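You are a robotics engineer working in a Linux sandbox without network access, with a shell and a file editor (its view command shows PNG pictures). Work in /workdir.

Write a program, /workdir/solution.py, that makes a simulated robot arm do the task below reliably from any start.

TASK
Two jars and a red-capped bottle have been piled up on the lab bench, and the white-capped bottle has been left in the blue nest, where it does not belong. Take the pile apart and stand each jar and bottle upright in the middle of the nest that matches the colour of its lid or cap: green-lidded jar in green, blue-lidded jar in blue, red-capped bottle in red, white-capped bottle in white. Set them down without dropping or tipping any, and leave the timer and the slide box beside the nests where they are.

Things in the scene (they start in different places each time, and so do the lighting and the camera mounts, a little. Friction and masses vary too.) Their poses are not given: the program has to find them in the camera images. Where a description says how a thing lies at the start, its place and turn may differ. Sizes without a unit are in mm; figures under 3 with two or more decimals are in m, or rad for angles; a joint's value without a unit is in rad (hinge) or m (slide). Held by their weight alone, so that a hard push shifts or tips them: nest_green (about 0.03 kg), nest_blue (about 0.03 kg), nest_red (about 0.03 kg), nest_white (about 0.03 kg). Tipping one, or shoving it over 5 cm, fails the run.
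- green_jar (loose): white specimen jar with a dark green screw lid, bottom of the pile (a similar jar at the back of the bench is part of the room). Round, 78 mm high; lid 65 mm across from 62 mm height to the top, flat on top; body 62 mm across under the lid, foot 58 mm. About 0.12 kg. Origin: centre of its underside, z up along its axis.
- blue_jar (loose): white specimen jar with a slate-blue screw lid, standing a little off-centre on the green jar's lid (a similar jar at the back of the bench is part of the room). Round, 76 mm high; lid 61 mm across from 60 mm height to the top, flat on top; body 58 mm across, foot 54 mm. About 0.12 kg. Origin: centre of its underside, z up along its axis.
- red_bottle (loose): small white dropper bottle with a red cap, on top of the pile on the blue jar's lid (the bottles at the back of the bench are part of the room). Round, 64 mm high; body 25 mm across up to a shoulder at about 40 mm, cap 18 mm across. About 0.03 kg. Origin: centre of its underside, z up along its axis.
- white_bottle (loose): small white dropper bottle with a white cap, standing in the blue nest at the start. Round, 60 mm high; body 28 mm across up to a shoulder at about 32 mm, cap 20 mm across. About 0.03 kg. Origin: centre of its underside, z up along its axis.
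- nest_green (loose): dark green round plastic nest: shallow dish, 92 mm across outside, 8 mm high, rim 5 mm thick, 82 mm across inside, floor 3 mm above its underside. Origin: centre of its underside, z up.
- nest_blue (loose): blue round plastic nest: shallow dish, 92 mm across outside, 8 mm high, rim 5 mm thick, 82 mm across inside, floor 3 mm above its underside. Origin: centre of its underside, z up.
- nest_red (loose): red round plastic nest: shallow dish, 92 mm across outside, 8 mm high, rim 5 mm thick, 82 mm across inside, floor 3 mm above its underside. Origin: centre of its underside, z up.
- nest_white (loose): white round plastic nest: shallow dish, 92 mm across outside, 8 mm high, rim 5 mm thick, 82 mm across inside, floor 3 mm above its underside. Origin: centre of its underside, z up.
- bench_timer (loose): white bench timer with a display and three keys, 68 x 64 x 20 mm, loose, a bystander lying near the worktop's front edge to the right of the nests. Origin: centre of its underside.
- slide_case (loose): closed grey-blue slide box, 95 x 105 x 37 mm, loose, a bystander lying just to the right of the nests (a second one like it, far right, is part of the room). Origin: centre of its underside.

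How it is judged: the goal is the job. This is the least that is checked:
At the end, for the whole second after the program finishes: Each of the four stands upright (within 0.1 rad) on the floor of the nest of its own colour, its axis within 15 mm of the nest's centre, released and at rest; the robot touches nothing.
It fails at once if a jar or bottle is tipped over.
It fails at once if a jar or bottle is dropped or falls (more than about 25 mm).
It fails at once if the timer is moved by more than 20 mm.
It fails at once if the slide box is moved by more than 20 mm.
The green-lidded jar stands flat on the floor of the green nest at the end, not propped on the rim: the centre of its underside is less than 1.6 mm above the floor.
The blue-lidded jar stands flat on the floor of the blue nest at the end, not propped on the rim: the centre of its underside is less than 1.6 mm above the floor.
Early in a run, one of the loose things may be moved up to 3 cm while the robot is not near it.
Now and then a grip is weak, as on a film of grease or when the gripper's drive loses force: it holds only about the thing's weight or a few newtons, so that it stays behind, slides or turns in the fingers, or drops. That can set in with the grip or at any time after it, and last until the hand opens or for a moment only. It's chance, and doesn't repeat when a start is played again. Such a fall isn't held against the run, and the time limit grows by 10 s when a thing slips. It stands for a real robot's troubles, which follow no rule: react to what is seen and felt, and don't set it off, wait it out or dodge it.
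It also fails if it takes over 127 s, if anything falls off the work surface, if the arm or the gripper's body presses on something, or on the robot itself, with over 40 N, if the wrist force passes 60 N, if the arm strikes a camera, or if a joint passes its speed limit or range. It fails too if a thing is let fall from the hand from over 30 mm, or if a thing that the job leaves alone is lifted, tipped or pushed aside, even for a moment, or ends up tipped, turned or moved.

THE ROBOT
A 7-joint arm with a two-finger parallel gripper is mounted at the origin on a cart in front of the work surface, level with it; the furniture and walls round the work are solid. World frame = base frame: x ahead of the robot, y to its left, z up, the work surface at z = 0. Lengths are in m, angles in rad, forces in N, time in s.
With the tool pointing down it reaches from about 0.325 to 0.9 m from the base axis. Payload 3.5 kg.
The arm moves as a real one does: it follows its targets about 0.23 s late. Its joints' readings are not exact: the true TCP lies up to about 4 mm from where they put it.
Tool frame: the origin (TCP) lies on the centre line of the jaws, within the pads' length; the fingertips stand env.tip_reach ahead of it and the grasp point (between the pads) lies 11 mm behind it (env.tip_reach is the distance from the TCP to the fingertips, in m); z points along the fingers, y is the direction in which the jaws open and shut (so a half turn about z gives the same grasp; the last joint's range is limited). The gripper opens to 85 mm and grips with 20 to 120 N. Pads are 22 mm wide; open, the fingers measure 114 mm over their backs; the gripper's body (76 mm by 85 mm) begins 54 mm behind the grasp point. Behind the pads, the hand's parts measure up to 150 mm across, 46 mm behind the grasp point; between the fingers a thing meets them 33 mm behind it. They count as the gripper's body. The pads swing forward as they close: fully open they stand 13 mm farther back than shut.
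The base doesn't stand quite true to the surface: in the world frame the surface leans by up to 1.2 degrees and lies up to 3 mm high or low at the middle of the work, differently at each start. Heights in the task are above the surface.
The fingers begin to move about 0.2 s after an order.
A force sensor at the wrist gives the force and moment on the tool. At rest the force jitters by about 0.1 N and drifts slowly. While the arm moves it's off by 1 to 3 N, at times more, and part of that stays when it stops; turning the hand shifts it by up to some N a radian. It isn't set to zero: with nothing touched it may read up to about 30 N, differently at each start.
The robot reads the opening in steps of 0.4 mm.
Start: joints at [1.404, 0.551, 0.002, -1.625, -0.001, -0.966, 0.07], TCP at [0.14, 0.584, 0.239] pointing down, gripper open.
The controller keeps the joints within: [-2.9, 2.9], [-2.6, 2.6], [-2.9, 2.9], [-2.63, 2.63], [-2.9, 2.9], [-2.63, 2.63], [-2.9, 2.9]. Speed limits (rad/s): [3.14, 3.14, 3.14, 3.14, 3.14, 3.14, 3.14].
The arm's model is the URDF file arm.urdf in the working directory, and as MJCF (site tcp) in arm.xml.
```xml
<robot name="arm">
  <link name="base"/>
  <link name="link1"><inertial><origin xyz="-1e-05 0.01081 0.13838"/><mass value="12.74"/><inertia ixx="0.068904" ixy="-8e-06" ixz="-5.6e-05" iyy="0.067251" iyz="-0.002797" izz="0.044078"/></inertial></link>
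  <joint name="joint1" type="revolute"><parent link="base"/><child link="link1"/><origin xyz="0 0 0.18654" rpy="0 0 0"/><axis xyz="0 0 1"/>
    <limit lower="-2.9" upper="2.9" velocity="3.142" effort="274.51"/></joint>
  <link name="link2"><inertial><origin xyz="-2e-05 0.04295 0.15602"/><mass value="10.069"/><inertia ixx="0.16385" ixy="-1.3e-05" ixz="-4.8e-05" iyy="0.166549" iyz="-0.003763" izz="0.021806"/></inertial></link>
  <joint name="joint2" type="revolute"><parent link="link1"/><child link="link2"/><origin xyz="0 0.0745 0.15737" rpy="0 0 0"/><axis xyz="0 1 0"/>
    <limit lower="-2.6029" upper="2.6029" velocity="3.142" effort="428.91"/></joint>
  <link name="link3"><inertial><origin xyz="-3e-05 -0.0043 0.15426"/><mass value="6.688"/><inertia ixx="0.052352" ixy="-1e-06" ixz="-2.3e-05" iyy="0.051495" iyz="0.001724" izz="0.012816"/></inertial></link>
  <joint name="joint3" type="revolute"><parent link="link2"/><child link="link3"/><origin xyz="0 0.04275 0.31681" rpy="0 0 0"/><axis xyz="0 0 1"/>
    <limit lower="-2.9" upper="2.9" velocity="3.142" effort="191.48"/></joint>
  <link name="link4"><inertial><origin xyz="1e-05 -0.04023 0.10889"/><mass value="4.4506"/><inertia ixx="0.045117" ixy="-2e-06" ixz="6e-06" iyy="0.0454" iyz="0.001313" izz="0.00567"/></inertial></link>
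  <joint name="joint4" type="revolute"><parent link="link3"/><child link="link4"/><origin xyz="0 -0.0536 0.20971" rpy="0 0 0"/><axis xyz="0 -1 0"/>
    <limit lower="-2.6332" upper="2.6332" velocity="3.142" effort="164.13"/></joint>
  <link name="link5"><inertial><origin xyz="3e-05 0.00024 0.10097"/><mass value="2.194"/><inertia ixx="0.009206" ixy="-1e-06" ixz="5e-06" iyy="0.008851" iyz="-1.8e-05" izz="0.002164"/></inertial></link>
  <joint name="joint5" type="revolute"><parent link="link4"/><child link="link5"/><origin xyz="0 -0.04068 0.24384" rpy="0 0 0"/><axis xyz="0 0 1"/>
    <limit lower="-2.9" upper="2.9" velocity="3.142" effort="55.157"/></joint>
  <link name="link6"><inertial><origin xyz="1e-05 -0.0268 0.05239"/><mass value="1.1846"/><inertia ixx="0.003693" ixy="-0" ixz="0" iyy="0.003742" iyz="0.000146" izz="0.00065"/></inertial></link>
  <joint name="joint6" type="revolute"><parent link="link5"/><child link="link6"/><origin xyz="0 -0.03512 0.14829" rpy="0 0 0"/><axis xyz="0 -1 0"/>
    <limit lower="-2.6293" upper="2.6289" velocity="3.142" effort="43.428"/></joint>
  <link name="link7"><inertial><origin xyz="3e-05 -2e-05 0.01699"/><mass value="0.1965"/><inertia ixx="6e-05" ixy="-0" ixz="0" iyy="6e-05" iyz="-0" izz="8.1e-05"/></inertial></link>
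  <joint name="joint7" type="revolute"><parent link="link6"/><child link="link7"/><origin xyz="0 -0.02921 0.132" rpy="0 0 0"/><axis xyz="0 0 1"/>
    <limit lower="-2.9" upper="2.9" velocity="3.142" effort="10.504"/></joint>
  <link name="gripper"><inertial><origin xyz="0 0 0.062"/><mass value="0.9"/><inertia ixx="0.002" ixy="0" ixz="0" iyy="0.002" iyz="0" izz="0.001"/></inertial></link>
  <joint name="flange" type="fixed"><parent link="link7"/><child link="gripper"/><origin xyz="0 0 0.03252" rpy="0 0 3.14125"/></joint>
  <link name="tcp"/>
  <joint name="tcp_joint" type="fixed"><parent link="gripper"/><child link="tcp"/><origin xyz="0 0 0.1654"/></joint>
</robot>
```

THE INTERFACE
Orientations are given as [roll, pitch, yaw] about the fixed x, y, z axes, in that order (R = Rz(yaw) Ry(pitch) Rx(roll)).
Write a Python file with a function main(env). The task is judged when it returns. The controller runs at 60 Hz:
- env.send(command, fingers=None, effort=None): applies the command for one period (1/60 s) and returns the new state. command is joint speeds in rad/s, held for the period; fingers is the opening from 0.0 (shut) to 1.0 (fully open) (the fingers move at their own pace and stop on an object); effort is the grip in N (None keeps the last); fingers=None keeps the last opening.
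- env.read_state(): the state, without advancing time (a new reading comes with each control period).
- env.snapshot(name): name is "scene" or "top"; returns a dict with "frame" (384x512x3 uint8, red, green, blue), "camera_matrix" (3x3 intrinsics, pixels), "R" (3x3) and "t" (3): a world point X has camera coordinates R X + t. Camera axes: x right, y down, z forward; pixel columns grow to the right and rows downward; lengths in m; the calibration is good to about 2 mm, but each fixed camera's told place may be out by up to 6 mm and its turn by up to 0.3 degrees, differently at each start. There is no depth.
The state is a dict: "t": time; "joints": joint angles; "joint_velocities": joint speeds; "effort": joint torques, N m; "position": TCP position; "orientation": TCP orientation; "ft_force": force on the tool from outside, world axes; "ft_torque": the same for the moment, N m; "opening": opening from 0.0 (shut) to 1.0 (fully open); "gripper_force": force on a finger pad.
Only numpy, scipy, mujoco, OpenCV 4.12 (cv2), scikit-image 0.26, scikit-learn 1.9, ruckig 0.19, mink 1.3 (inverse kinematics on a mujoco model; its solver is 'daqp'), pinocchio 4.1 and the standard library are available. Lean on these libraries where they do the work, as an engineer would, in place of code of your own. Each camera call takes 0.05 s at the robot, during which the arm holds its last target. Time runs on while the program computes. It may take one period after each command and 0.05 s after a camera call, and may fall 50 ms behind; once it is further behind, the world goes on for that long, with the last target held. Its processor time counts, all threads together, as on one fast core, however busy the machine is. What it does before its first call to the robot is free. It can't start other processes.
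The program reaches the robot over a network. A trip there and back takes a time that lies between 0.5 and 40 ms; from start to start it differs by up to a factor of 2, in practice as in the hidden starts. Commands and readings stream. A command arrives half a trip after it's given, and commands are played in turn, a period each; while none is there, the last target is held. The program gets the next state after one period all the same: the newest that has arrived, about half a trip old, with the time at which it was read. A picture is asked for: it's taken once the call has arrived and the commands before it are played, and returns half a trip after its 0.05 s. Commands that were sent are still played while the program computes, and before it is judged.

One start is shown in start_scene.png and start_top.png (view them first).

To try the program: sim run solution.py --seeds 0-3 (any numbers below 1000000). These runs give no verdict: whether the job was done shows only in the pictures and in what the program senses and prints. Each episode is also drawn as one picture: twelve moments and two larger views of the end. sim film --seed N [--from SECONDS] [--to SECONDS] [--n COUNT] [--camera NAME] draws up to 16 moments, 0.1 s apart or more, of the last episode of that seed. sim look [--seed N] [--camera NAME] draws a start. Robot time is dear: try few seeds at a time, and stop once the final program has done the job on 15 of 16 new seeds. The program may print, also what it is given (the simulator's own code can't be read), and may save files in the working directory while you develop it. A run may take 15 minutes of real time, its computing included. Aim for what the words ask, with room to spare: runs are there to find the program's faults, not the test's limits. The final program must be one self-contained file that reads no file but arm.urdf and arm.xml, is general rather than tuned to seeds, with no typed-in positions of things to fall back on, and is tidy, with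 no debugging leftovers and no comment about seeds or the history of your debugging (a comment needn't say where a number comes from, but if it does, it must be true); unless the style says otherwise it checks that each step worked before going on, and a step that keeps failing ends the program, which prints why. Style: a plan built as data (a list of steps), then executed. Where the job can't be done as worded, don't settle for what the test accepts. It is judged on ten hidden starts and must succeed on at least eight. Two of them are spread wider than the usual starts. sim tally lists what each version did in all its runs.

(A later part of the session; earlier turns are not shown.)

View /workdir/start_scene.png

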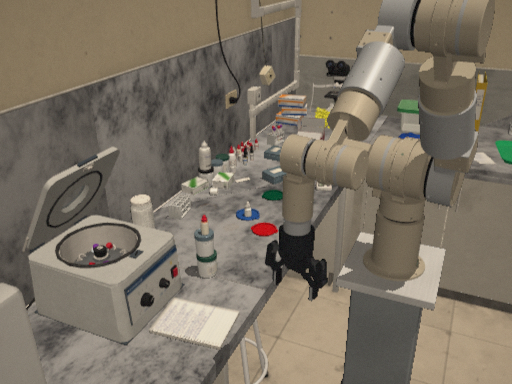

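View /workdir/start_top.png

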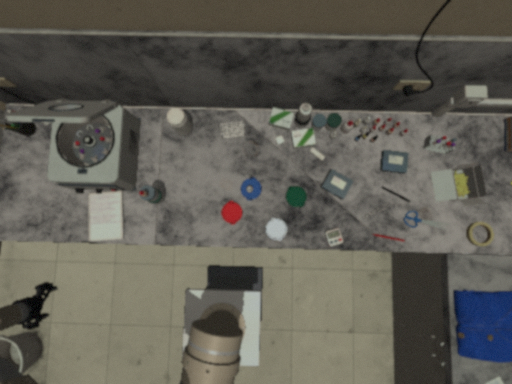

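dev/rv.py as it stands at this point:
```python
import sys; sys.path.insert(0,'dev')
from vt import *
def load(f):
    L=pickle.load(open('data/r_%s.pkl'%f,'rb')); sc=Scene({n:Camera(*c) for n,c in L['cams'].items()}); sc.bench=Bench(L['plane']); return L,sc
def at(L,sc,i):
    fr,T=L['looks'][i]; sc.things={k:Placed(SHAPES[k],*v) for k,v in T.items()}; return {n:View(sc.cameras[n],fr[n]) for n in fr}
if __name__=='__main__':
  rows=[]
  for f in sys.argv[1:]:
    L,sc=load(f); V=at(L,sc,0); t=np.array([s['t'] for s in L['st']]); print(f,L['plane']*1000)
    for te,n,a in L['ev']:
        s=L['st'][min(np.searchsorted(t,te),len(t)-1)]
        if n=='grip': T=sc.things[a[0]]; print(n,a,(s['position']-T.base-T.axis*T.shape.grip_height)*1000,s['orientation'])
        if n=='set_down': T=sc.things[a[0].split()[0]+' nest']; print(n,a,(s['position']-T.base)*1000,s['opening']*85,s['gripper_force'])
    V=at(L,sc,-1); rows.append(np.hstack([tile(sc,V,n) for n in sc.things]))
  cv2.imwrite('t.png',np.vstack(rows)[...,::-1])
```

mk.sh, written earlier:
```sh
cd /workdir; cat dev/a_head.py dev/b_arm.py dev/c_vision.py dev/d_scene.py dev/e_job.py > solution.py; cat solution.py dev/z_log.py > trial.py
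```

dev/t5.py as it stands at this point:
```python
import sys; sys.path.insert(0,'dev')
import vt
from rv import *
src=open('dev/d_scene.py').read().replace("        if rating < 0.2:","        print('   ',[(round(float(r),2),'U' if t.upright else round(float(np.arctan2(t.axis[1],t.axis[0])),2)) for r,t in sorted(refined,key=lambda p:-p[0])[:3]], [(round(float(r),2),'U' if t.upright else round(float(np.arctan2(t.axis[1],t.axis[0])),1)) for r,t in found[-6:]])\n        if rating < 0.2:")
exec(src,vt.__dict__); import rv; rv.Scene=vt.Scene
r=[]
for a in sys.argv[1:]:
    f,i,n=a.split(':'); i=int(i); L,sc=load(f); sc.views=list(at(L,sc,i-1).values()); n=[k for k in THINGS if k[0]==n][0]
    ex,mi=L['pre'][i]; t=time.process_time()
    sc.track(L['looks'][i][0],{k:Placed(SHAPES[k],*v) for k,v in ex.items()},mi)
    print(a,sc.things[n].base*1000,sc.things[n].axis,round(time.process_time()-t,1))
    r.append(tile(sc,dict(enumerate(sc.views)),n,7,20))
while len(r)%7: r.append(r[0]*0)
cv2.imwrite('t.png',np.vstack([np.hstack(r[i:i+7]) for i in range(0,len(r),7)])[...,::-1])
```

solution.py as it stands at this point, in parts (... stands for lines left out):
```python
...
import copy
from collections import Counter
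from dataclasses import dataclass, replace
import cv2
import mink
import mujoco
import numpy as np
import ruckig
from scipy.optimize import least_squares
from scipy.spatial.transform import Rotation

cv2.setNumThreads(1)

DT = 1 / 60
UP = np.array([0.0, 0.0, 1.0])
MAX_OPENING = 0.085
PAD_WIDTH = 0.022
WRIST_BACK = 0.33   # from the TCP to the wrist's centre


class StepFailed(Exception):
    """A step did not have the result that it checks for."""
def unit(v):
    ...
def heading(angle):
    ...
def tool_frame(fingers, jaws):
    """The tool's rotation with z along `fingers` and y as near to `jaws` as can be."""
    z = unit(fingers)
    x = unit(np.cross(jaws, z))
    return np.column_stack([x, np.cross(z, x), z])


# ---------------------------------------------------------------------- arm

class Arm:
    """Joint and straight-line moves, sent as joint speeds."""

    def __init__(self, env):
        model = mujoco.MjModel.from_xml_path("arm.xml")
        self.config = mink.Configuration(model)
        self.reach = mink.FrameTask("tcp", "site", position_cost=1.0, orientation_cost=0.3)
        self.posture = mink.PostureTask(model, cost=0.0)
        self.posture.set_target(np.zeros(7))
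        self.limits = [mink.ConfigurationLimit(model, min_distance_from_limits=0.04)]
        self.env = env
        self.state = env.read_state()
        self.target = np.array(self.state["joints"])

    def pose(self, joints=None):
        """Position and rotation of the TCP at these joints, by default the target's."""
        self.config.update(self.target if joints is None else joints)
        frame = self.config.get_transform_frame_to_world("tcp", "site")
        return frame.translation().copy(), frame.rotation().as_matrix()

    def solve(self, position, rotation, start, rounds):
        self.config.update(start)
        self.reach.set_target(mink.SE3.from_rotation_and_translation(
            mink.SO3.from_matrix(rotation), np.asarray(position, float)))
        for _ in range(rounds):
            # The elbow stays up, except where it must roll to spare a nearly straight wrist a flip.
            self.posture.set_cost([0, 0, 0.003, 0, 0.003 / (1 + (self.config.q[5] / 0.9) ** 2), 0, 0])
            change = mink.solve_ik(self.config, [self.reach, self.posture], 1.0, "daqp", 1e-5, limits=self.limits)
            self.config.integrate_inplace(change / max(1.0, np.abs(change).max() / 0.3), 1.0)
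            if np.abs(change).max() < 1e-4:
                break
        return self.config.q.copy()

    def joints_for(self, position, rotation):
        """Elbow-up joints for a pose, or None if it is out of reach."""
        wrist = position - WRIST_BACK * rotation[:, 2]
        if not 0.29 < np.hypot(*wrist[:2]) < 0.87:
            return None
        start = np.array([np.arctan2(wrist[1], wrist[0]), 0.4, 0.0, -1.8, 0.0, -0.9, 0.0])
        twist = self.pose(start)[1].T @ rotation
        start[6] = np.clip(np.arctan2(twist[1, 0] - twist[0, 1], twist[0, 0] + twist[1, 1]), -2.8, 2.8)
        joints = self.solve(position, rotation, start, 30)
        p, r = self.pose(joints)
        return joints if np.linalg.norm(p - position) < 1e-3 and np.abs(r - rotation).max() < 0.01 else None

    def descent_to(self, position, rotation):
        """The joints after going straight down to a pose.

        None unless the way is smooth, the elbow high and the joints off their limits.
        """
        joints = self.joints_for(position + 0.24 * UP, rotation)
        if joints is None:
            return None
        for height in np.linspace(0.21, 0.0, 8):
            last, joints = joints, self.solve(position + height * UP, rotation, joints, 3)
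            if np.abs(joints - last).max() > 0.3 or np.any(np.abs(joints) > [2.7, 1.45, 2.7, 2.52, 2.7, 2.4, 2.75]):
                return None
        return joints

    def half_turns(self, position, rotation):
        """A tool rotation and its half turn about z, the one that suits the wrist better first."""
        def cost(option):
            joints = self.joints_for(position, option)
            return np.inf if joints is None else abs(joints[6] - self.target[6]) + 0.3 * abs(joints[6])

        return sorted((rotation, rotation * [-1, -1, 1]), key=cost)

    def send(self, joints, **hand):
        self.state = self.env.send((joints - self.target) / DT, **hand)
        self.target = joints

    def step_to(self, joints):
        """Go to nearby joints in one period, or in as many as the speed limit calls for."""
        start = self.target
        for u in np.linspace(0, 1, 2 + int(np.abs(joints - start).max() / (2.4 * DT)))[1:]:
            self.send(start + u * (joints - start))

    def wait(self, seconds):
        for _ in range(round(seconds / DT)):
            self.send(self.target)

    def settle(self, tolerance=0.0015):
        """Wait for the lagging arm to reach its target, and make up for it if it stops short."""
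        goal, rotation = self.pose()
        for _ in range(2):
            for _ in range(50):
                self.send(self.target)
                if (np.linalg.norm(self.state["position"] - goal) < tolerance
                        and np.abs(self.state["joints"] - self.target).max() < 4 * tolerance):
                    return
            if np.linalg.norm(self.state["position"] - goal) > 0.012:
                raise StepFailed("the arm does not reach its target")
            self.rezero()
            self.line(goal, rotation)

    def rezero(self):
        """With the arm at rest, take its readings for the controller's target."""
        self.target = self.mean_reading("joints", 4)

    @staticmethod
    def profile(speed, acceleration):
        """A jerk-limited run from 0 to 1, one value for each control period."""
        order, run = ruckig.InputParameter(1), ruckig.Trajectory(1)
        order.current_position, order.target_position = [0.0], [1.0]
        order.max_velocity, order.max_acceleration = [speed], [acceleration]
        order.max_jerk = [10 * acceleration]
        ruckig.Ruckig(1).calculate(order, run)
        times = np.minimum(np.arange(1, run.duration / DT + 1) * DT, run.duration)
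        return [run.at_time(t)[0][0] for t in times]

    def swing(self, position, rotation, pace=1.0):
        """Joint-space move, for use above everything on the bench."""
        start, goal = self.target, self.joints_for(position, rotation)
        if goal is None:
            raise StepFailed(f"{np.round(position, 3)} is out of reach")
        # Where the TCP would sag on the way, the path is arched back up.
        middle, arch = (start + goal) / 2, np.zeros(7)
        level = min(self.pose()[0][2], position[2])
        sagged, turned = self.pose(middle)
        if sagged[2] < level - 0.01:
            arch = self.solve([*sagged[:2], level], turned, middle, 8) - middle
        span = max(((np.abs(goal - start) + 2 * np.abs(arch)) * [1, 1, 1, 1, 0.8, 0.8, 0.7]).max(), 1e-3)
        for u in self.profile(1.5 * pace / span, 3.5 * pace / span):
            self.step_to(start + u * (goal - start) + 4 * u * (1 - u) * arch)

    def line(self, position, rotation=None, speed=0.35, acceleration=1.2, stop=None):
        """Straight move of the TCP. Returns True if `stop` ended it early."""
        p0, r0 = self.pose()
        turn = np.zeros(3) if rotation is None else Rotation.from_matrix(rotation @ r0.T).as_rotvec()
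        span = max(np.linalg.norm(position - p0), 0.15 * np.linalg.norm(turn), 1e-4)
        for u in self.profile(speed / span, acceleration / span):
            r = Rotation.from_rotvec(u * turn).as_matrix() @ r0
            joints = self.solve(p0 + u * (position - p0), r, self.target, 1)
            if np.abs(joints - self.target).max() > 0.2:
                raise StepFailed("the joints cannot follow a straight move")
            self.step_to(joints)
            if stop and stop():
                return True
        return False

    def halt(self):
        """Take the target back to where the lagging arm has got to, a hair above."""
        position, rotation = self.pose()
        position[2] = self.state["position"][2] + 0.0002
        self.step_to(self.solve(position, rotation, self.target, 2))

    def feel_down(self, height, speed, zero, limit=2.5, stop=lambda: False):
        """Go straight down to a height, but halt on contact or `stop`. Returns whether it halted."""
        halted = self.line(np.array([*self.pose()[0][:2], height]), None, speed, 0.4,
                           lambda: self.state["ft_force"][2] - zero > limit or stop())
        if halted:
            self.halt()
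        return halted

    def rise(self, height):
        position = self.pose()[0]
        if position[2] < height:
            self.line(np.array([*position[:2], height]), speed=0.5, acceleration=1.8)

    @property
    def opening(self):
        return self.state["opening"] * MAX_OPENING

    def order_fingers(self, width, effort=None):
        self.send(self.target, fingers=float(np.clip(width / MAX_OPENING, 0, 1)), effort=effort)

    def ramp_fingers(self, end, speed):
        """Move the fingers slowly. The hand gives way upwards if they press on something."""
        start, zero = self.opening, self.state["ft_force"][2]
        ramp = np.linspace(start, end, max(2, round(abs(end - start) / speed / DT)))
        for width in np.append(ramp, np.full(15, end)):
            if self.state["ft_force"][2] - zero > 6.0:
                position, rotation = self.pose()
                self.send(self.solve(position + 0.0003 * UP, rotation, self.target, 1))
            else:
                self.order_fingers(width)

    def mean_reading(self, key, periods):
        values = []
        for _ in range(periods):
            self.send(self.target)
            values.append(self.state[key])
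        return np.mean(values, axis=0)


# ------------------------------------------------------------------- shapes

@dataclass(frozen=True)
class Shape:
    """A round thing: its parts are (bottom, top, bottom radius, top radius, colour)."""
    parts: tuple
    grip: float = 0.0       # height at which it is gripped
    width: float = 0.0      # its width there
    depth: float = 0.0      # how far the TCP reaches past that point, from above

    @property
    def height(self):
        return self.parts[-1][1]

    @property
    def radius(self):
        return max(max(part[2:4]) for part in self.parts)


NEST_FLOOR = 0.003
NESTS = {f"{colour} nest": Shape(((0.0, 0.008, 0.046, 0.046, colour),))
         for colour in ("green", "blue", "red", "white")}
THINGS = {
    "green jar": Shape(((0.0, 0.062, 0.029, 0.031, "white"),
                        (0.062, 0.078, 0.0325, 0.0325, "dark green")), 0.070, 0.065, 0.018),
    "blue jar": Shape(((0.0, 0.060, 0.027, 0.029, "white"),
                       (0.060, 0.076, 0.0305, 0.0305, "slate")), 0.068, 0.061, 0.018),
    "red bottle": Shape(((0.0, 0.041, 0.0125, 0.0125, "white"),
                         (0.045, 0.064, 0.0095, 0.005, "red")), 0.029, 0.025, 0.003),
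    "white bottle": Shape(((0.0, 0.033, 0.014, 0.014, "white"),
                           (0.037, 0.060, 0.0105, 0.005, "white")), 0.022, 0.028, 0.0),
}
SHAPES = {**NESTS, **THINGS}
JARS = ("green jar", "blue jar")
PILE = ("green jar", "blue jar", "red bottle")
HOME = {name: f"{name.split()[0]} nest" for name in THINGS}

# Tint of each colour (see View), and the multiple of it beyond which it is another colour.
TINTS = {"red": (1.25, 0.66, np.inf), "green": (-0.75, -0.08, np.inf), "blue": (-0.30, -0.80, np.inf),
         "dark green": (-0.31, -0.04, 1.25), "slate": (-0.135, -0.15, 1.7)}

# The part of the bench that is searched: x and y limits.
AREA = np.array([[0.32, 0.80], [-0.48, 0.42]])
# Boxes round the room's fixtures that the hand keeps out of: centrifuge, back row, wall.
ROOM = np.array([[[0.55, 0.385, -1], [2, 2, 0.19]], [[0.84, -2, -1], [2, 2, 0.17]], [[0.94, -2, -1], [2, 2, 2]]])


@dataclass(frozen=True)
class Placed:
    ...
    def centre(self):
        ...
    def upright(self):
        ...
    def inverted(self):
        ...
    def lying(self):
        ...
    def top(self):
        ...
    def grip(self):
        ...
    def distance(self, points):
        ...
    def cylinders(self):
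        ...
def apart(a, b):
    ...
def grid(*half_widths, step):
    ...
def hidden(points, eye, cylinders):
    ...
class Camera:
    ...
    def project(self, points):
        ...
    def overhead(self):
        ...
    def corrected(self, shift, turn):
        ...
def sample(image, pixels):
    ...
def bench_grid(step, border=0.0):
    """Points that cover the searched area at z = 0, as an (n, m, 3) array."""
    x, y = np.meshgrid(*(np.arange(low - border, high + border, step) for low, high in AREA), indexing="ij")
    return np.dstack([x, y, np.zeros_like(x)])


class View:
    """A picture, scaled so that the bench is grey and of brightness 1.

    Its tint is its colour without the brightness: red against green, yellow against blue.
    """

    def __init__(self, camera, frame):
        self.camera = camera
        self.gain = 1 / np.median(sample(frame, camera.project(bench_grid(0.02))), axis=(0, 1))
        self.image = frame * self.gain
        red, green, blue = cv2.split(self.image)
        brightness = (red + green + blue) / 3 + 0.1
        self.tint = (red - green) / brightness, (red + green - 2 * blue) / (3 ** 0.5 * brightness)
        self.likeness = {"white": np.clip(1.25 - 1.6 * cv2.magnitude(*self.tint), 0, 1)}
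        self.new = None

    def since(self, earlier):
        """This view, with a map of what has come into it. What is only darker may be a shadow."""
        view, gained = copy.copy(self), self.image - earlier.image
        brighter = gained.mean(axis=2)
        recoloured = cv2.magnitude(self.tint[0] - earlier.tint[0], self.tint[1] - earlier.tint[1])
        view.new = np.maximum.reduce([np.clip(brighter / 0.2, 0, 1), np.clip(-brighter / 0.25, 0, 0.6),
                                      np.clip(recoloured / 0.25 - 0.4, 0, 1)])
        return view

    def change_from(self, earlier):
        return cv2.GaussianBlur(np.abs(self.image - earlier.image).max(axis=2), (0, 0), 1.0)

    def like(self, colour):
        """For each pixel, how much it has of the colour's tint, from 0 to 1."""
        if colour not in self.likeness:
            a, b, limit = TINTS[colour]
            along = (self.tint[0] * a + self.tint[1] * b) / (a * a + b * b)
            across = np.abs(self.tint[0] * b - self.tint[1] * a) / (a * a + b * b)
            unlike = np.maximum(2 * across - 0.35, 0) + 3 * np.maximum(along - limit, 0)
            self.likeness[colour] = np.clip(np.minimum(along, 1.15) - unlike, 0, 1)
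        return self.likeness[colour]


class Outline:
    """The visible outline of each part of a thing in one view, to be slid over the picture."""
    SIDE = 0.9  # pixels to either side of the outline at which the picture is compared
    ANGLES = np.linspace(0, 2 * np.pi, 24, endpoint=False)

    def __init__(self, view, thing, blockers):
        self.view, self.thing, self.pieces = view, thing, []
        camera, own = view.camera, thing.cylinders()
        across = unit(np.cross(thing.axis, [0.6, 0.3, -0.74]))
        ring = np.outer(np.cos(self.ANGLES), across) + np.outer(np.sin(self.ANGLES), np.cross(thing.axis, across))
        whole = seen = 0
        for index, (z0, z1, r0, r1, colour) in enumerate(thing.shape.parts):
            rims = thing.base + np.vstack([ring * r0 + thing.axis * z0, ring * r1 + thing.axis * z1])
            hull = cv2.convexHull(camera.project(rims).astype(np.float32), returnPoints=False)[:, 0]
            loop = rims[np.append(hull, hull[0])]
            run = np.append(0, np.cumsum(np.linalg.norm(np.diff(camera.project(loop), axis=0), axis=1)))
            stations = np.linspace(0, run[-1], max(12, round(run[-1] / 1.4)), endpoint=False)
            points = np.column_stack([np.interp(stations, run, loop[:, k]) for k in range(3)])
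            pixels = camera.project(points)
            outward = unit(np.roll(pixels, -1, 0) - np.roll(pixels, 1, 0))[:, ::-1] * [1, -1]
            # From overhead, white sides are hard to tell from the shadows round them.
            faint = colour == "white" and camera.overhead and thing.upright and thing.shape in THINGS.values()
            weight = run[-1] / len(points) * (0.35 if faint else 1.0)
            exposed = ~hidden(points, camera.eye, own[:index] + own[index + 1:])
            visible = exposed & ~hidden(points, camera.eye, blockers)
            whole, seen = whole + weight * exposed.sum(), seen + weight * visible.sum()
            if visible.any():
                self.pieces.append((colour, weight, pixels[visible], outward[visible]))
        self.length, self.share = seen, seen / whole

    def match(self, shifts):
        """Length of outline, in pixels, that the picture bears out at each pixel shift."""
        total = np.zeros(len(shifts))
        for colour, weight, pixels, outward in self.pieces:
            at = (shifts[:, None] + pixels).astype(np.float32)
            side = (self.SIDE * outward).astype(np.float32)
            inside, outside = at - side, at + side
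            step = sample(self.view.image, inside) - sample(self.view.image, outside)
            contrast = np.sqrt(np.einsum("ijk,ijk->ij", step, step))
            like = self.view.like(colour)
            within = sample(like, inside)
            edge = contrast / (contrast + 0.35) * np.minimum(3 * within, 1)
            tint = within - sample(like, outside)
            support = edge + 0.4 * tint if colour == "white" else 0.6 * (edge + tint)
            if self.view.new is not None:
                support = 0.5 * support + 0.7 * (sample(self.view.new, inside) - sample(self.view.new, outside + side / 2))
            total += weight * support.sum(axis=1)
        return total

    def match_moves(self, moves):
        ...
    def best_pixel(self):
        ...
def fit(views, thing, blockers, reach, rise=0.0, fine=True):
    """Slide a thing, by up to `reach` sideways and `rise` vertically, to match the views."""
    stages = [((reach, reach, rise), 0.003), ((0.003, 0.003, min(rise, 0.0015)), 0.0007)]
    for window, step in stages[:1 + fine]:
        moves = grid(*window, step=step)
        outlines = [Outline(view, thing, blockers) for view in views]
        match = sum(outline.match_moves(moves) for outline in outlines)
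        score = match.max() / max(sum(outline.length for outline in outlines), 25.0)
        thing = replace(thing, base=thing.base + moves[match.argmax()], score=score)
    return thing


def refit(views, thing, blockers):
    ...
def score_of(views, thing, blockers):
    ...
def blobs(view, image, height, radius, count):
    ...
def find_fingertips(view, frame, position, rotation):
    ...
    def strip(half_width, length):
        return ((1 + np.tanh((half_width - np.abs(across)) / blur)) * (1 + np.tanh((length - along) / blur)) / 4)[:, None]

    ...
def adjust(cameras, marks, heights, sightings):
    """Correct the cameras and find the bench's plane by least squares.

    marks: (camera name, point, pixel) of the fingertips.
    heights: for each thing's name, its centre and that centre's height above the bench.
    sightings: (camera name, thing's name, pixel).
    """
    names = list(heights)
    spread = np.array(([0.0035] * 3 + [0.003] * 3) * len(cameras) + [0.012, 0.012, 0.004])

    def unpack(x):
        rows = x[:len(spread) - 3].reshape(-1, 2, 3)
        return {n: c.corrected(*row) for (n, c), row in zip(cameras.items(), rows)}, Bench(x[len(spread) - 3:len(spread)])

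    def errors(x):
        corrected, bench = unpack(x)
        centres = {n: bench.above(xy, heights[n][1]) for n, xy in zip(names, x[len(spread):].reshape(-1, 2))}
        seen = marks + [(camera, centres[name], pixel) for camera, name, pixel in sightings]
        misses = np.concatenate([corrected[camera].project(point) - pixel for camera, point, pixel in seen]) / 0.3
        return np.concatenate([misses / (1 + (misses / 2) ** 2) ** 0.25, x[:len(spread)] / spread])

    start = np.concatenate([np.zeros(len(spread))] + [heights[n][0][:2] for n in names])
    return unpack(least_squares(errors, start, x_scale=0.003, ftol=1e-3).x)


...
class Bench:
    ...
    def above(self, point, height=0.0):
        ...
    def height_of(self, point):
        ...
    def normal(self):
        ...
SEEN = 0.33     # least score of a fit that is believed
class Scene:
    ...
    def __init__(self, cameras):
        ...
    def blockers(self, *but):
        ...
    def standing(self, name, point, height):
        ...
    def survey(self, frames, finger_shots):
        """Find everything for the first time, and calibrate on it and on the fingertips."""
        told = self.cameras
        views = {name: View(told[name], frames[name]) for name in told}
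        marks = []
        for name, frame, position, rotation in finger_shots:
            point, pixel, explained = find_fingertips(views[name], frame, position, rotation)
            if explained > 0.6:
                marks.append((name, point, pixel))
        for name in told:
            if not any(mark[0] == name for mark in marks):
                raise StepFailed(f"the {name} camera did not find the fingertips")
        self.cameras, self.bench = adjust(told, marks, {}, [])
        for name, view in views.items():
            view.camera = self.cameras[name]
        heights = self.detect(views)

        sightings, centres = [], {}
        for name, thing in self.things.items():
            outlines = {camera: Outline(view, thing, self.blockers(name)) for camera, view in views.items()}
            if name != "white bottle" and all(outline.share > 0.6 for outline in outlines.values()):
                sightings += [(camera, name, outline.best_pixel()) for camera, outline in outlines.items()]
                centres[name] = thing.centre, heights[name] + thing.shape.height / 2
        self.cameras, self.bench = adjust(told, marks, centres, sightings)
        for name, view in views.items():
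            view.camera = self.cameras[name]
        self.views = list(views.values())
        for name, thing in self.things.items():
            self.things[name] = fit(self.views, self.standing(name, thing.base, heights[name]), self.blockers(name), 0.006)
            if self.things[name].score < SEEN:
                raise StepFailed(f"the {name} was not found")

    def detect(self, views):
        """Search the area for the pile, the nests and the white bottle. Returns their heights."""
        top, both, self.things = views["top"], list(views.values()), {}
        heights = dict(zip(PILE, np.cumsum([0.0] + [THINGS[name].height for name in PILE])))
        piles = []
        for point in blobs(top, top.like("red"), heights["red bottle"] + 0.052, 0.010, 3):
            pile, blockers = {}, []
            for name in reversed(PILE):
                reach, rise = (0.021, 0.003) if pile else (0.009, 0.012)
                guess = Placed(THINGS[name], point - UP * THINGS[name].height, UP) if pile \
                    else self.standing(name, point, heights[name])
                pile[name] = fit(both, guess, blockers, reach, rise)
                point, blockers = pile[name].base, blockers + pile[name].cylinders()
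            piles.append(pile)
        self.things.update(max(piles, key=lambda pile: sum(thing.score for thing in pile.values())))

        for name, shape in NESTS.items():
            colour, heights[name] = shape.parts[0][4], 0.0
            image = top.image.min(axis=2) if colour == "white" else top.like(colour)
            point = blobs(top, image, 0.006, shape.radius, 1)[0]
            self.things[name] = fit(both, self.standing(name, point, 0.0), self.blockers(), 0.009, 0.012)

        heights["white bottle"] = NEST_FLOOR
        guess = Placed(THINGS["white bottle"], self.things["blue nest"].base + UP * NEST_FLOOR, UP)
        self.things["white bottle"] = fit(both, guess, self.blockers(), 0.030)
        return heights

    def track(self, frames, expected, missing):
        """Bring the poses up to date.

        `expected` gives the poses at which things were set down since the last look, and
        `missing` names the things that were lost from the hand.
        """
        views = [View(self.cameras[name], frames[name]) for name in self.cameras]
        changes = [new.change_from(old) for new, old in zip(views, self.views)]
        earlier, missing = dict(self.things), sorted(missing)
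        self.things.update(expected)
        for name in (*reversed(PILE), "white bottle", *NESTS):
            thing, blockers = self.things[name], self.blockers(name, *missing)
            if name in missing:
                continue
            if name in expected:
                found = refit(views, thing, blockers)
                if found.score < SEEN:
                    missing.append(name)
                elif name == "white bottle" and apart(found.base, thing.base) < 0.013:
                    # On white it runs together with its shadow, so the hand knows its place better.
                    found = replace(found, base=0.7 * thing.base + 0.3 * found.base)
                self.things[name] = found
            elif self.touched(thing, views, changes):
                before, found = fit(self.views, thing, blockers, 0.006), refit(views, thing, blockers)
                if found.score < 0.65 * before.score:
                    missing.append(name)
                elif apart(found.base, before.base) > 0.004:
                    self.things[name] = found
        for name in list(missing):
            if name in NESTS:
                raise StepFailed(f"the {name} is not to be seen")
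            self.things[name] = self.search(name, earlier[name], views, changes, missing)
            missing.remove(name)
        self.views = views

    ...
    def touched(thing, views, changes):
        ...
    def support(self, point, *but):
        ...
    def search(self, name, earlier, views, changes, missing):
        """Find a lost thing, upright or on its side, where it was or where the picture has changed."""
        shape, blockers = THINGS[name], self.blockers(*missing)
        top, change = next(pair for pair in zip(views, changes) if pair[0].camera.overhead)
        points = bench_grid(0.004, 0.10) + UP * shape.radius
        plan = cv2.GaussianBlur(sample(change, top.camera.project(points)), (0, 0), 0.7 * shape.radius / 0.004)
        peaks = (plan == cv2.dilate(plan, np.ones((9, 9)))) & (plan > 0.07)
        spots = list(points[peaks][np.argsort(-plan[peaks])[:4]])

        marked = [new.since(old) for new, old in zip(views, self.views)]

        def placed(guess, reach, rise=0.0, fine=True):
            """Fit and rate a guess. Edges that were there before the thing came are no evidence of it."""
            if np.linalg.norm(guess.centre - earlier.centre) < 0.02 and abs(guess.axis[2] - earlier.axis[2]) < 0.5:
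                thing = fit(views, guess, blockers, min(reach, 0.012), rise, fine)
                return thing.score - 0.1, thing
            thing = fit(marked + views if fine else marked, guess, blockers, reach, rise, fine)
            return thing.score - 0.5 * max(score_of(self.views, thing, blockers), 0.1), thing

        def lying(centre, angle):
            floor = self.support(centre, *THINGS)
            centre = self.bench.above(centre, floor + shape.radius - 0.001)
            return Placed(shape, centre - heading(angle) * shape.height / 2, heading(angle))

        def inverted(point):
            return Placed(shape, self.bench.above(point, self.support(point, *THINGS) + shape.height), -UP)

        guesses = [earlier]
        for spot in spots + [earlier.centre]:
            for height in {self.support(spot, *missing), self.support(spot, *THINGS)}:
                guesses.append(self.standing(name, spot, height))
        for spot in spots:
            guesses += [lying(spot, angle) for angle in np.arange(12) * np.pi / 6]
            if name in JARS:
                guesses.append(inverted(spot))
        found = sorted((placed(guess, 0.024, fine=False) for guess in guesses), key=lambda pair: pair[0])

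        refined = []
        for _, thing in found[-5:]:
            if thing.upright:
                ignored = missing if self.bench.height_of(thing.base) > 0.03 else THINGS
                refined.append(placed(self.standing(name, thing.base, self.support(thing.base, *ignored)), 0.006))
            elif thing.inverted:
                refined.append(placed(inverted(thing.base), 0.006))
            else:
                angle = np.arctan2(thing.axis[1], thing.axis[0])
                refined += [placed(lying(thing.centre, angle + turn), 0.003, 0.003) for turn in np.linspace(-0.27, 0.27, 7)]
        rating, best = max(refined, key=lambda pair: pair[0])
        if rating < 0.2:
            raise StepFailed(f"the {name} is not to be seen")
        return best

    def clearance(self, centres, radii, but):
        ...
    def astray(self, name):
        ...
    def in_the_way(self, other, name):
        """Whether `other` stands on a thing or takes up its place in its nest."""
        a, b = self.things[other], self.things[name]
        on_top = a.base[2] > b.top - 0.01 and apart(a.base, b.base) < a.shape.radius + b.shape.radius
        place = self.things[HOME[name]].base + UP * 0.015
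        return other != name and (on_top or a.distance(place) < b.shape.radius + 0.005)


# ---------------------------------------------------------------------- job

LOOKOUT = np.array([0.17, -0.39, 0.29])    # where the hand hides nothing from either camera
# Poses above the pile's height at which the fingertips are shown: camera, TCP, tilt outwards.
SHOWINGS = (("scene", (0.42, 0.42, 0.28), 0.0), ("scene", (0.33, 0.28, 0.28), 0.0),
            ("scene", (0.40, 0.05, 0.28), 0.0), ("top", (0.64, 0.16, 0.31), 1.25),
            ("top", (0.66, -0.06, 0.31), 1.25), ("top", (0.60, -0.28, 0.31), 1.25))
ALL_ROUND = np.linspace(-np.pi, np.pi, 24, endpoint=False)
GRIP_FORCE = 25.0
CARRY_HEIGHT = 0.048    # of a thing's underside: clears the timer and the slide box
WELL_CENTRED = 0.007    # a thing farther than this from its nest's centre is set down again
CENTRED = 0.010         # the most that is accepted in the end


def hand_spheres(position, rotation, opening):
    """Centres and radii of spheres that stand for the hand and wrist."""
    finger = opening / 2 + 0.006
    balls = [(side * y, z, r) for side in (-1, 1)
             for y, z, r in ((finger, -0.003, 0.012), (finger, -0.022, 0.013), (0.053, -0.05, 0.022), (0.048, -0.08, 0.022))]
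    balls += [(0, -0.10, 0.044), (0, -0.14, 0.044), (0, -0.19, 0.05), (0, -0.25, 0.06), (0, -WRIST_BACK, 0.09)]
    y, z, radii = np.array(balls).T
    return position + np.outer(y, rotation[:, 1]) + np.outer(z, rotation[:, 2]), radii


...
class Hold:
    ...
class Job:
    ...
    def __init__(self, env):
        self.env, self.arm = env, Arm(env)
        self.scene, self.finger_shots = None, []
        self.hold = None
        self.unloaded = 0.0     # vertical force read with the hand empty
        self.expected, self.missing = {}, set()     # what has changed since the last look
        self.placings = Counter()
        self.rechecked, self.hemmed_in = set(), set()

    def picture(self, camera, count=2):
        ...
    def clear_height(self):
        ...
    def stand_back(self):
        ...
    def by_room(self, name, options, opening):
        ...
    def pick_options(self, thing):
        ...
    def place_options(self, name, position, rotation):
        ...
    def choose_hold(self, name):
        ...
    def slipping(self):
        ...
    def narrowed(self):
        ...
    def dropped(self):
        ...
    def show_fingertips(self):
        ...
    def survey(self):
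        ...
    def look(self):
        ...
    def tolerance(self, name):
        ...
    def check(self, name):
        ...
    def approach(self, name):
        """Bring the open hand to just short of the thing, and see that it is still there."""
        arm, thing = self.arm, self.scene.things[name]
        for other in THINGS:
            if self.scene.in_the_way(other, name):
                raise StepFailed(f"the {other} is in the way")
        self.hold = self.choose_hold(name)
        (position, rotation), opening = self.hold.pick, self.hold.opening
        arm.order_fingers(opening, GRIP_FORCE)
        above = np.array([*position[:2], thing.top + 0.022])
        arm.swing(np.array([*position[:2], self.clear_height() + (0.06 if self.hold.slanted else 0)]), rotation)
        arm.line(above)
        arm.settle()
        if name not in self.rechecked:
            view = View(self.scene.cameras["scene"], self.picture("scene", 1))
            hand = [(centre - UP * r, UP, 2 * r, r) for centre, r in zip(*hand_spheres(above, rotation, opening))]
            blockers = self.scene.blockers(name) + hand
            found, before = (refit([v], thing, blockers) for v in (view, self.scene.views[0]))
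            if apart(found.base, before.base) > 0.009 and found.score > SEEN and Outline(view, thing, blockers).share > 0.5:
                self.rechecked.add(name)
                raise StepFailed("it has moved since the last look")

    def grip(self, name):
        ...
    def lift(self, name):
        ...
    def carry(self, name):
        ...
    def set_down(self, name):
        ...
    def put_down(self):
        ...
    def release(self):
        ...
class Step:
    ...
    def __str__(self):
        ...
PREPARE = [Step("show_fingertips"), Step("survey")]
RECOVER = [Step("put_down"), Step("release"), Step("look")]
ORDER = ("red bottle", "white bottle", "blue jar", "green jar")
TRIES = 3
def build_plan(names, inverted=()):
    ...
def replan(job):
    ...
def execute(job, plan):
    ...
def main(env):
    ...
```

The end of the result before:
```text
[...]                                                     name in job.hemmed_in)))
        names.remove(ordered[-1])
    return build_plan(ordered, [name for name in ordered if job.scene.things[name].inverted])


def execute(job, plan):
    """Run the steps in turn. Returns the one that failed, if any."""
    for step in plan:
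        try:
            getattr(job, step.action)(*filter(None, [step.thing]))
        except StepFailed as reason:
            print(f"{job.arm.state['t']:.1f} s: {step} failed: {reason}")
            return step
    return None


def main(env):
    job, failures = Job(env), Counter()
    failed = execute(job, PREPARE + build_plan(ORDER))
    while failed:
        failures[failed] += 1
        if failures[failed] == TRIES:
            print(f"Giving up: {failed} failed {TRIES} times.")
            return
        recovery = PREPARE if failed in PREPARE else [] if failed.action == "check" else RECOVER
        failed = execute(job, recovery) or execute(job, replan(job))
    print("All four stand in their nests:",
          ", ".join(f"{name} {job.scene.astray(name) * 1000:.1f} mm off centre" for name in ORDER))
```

```bash
cd /workdir; python3 - <<'E'
def rep(a,b):
    global s
    assert a in s,a
    s=s.replace(a,b)
p='dev/c_vision.py'; s=open(p).read()
rep("for outline in outlines), 25.0)","for outline in outlines), 12.0)")
rep("[-0.48, 0.42]])","[-0.58, 0.44]])")
rep('''        ring = np.outer(np.cos(self.ANGLES), across) + np.outer(np.sin(self.ANGLES), np.cross(thing.axis, across))
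''','''        ring = np.outer(np.cos(ALL_ROUND), across) + np.outer(np.sin(ALL_ROUND), np.cross(thing.axis, across))
''')
rep("    ANGLES = np.linspace(0, 2 * np.pi, 24, endpoint=False)\n","")
rep('''                support = 0.5 * support + 0.7 * (sample(self.view.new, inside) - sample(self.view.new, outside + side / 2))
''','''                novelty = sample(self.view.new, inside) - sample(self.view.new, outside + side / 2)
                support = 0.5 * support + 0.7 * novelty
''')
rep('''        return ((1 + np.tanh((half_width - np.abs(across)) / blur)) * (1 + np.tanh((length - along) / blur)) / 4)[:, None]
''','''        cover = (1 + np.tanh((half_width - np.abs(across)) / blur)) * (1 + np.tanh((length - along) / blur)) / 4
        return cover[:, None]
''')
rep('''        return {n: c.corrected(*row) for (n, c), row in zip(cameras.items(), rows)}, Bench(x[len(spread) - 3:len(spread)])
''','''        corrected = {name: camera.corrected(*row) for (name, camera), row in zip(cameras.items(), rows)}
        return corrected, Bench(x[len(spread) - 3:len(spread)])
''')
rep('''    spread = np.array(''','''    # Expected size of each camera's shift and turn, and of the bench's slopes and height.
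    spread = np.array(''')
open(p,'w').write(s)
p='dev/a_head.py'; s=open(p).read()
rep("MAX_OPENING =","ALL_ROUND = np.linspace(-np.pi, np.pi, 24, endpoint=False)\nMAX_OPENING ="); open(p,'w').write(s)
p='dev/b_arm.py'; s=open(p).read()
rep("goal) > 0.012","goal) > 0.025")
rep('''            if np.abs(joints - last).max() > 0.3 or np.any(np.abs(joints) > [2.7, 1.45, 2.7, 2.52, 2.7, 2.4, 2.75]):''','''            if np.abs(joints - last).max() > 0.3 or np.any(np.abs(joints) > self.EASY_RANGE):''')
rep('''sent as joint speeds."""
''','''sent as joint speeds."""
    EASY_RANGE = np.array([2.7, 1.45, 2.7, 2.52, 2.7, 2.4, 2.75])
''')
open(p,'w').write(s)
p='dev/d_scene.py'; s=open(p).read()
rep("(0.021, 0.003) if pile","(0.027, 0.003) if pile")
rep('''            point = blobs(top, image, 0.006, shape.radius, 1)[0]
            self.things[name] = fit(both, self.standing(name, point, 0.0), self.blockers(), 0.009, 0.012)
''','''            found = [fit(both, self.standing(name, point, 0.0), self.blockers(), 0.009, 0.012)
                     for point in blobs(top, image, 0.006, shape.radius, 2)]
            # The second blob has to fit clearly better than the first.
            self.things[name] = found[-1] if found[-1].score > 1.3 * found[0].score else found[0]
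''')
rep("self.blockers(), 0.030)","self.blockers(), 0.039)")
rep('''            self.things[name] = fit(self.views, self.standing(name, thing.base, heights[name]), self.blockers(name), 0.006)
''','''            guess = self.standing(name, thing.base, heights[name])
            self.things[name] = fit(self.views, guess, self.blockers(name), 0.006)
''')
rep('''                    missing.append(name)
                elif apart(found.base, before.base)''','''                    if name in THINGS:      # a nest can only be covered
                        missing.append(name)
                elif apart(found.base, before.base)''')
rep('''            if name in NESTS:
                raise StepFailed(f"the {name} is not to be seen")
''','')
rep("upright or on its side, where","whichever way up, where")
rep('''[:4]])

        marked''','''[:4]])
        marked''')
rep('''                refined += [placed(lying(thing.centre, angle + turn), 0.003, 0.003) for turn in np.linspace(-0.27, 0.27, 7)]''','''                refined += [placed(lying(thing.centre, angle + turn), 0.003, 0.003)
                            for turn in np.linspace(-0.27, 0.27, 7)]''')
rep("that were lost from the hand.","that were gripped and may now be anywhere.")
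s=s.replace("\nSEEN =","\n# -------------------------------------------------------------------- scene\n\nSEEN =",1)
open(p,'w').write(s)
p='dev/e_job.py'; s=open(p).read()
rep("ALL_ROUND = np.linspace(-np.pi, np.pi, 24, endpoint=False)\n","")
rep('''    balls = [(side * y, z, r) for side in (-1, 1)
             for y, z, r in ((finger, -0.003, 0.012), (finger, -0.022, 0.013), (0.053, -0.05, 0.022), (0.048, -0.08, 0.022))]
''','''    one_side = (finger, -0.003, 0.012), (finger, -0.022, 0.013), (0.053, -0.05, 0.022), (0.048, -0.08, 0.022)
    balls = [(side * y, z, r) for side in (-1, 1) for y, z, r in one_side]
''')
rep('''            if apart(found.base, before.base) > 0.009 and found.score > SEEN and Outline(view, thing, blockers).share > 0.5:''','''            in_sight = found.score > SEEN and Outline(view, thing, blockers).share > 0.5
            if in_sight and apart(found.base, before.base) > 0.009:''')
rep('''        self.rechecked, self.hemmed_in = set(), set()
''','''        self.rechecked = set()      # seen to have moved as the hand came, and looked for again
        self.hemmed_in = set()      # left the hand no room
''')
open(p,'w').write(s)
E
sh mk.sh; awk 'length>120{print FILENAME":"FNR}' solution.py
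cat > dev/t6.py <<'E'
import sys; sys.path.insert(0,'dev')
from rv import *
for f in sorted(glob.glob('data/r_*'))[int(sys.argv[1])::3]:
    L,old=load(f[7:12]); at(L,old,0); sc=Scene(old.cameras); sc.survey(L['looks'][0][0],L['shots'])
    w=sc.things['white bottle']; top=sc.views[1]
    g=fit([top],sc.standing('white bottle',sc.things['blue nest'].base,.003),[],.039)
    c=[round(fit(sc.views,sc.standing('white nest',p,0),sc.blockers(),.009,.012).score,2) for p in blobs(top,top.image.min(axis=2),.006,.046,3)]
    print(f[7:12],'maxdiff %.1f'%max(1000*np.linalg.norm(sc.things[k].base-old.things[k].base) for k in SHAPES),'minscore %.2f'%min(t.score for t in sc.things.values()),'top-only',(g.base-w.base)*1000,'%.2f'%g.score,np.array(c),'pile',sc.things['green jar'].base[:2],'ymin %.2f'%min(t.base[1] for t in sc.things.values()))
E
export OMP_NUM_THREADS=1; for i in 0 1 2; do python3 dev/t6.py $i > /tmp/o$i & done; wait; cat /tmp/o[012]
python3 - <<'E'
import sys; sys.argv=['',0,0,'u']; exec(open('dev/kin.py').read())
e=Env(); e.q=np.array([1.404,.551,.002,-1.625,-.001,-.966,.07]); e.ph=''; import pickle
D=pickle.load(open('data/p0.pkl','rb')); e.snapshot=lambda n:D[n][0]; j=Job(e); j.show_fingertips(); j.stand_back()
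print('lowest hand point over the bench during calibration',min(min([c[2]-r for c,r in zip(*hand_spheres(p,R,o)) if c[0]+r>.34]+[1]) for _,p,R,v,q,o in e.log))
E
```

```text
00438 maxdiff 1.0 minscore 0.51 top-only [ 2.3 -2.3  0. ] 0.67 [0.56 0.37 0.37] pile [0.48 0.17] ymin -0.36
03779 maxdiff 2.4 minscore 0.51 top-only [ 1.6  -3.7  -0.03] 0.62 [0.55 0.34 0.37] pile [0.53 0.18] ymin -0.18
04885 maxdiff 1.0 minscore 0.51 top-only [ 0.2  -0.9  -0.15] 0.68 [0.61 0.41 0.37] pile [0.5  0.18] ymin -0.35
07468 maxdiff 1.7 minscore 0.57 top-only [ 1.6 -2.5  0.1] 0.69 [0.59 0.38 0.39] pile [0.69 0.16] ymin -0.34
08760 maxdiff 2.8 minscore 0.50 top-only [ 3.   -3.   -0.06] 0.75 [0.69 0.39 0.37] pile [0.64 0.09] ymin -0.31
10092 maxdiff 0.9 minscore 0.49 top-only [ 2.3  -3.2   0.05] 0.70 [0.5  0.4  0.37] pile [0.53 0.24] ymin -0.30
20722 maxdiff 1.4 minscore 0.49 top-only [ 0.   -1.6  -0.03] 0.71 [0.53 0.37 0.32] pile [0.61 0.05] ymin -0.36
01508 maxdiff 3.5 minscore 0.52 top-only [ 3.2  -0.9  -0.15] 0.84 [0.65 0.41 0.44] pile [0.57 0.3 ] ymin -0.24
03817 maxdiff 1.0 minscore 0.55 top-only [ 2.1   0.7  -0.09] 0.68 [0.62 0.42 0.37] pile [0.67 0.12] ymin -0.30
05983 maxdiff 1.6 minscore 0.46 top-only [-0.7 -3.7 -0.1] 0.68 [0.69 0.38 0.32] pile [0.56 0.3 ] ymin -0.30
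07505 maxdiff 1.9 minscore 0.53 top-only [ 0.2  -1.6   0.18] 0.68 [0.66 0.39 0.38] pile [0.61 0.16] ymin -0.36
08892 maxdiff 0.9 minscore 0.49 top-only [0.9  0.7  0.05] 0.63 [0.53 0.34 0.34] pile [0.57 0.1 ] ymin -0.31
11256 maxdiff 1.8 minscore 0.50 top-only [-0.9  -1.4   0.01] 0.73 [0.7  0.39 0.38] pile [0.61 0.16] ymin -0.38
22624 maxdiff 1.7 minscore 0.55 top-only [-0.2 -3.   0.2] 0.69 [0.59 0.39 0.31] pile [0.58 0.17] ymin -0.42
02018 maxdiff 1.5 minscore 0.52 top-only [-1.6  -1.6   0.03] 0.77 [0.68 0.38 0.38] pile [0.59 0.15] ymin -0.30
04655 maxdiff 1.0 minscore 0.49 top-only [ 3.   -2.3   0.03] 0.68 [0.67 0.42 0.37] pile [0.54 0.19] ymin -0.32
07136 maxdiff 1.2 minscore 0.56 top-only [ 0.7 -1.1 -0. ] 0.65 [0.65 0.39 0.38] pile [0.39 0.21] ymin -0.36
08244 maxdiff 1.1 minscore 0.56 top-only [ 0.7 -1.1  0. ] 0.66 [0.65 0.39 0.38] pile [0.39 0.21] ymin -0.36
09684 maxdiff 2.8 minscore 0.45 top-only [ 1.4  -0.9  -0.01] 0.76 [0.62 0.39 0.36] pile [0.48 0.2 ] ymin -0.23
13597 maxdiff 1.1 minscore 0.55 top-only [ 3.7  0.  -0. ] 0.83 [0.72 0.45 0.37] pile [0.57 0.07] ymin -0.39
Counter()
lowest hand point over the bench during calibration 0.2534699556128167
```

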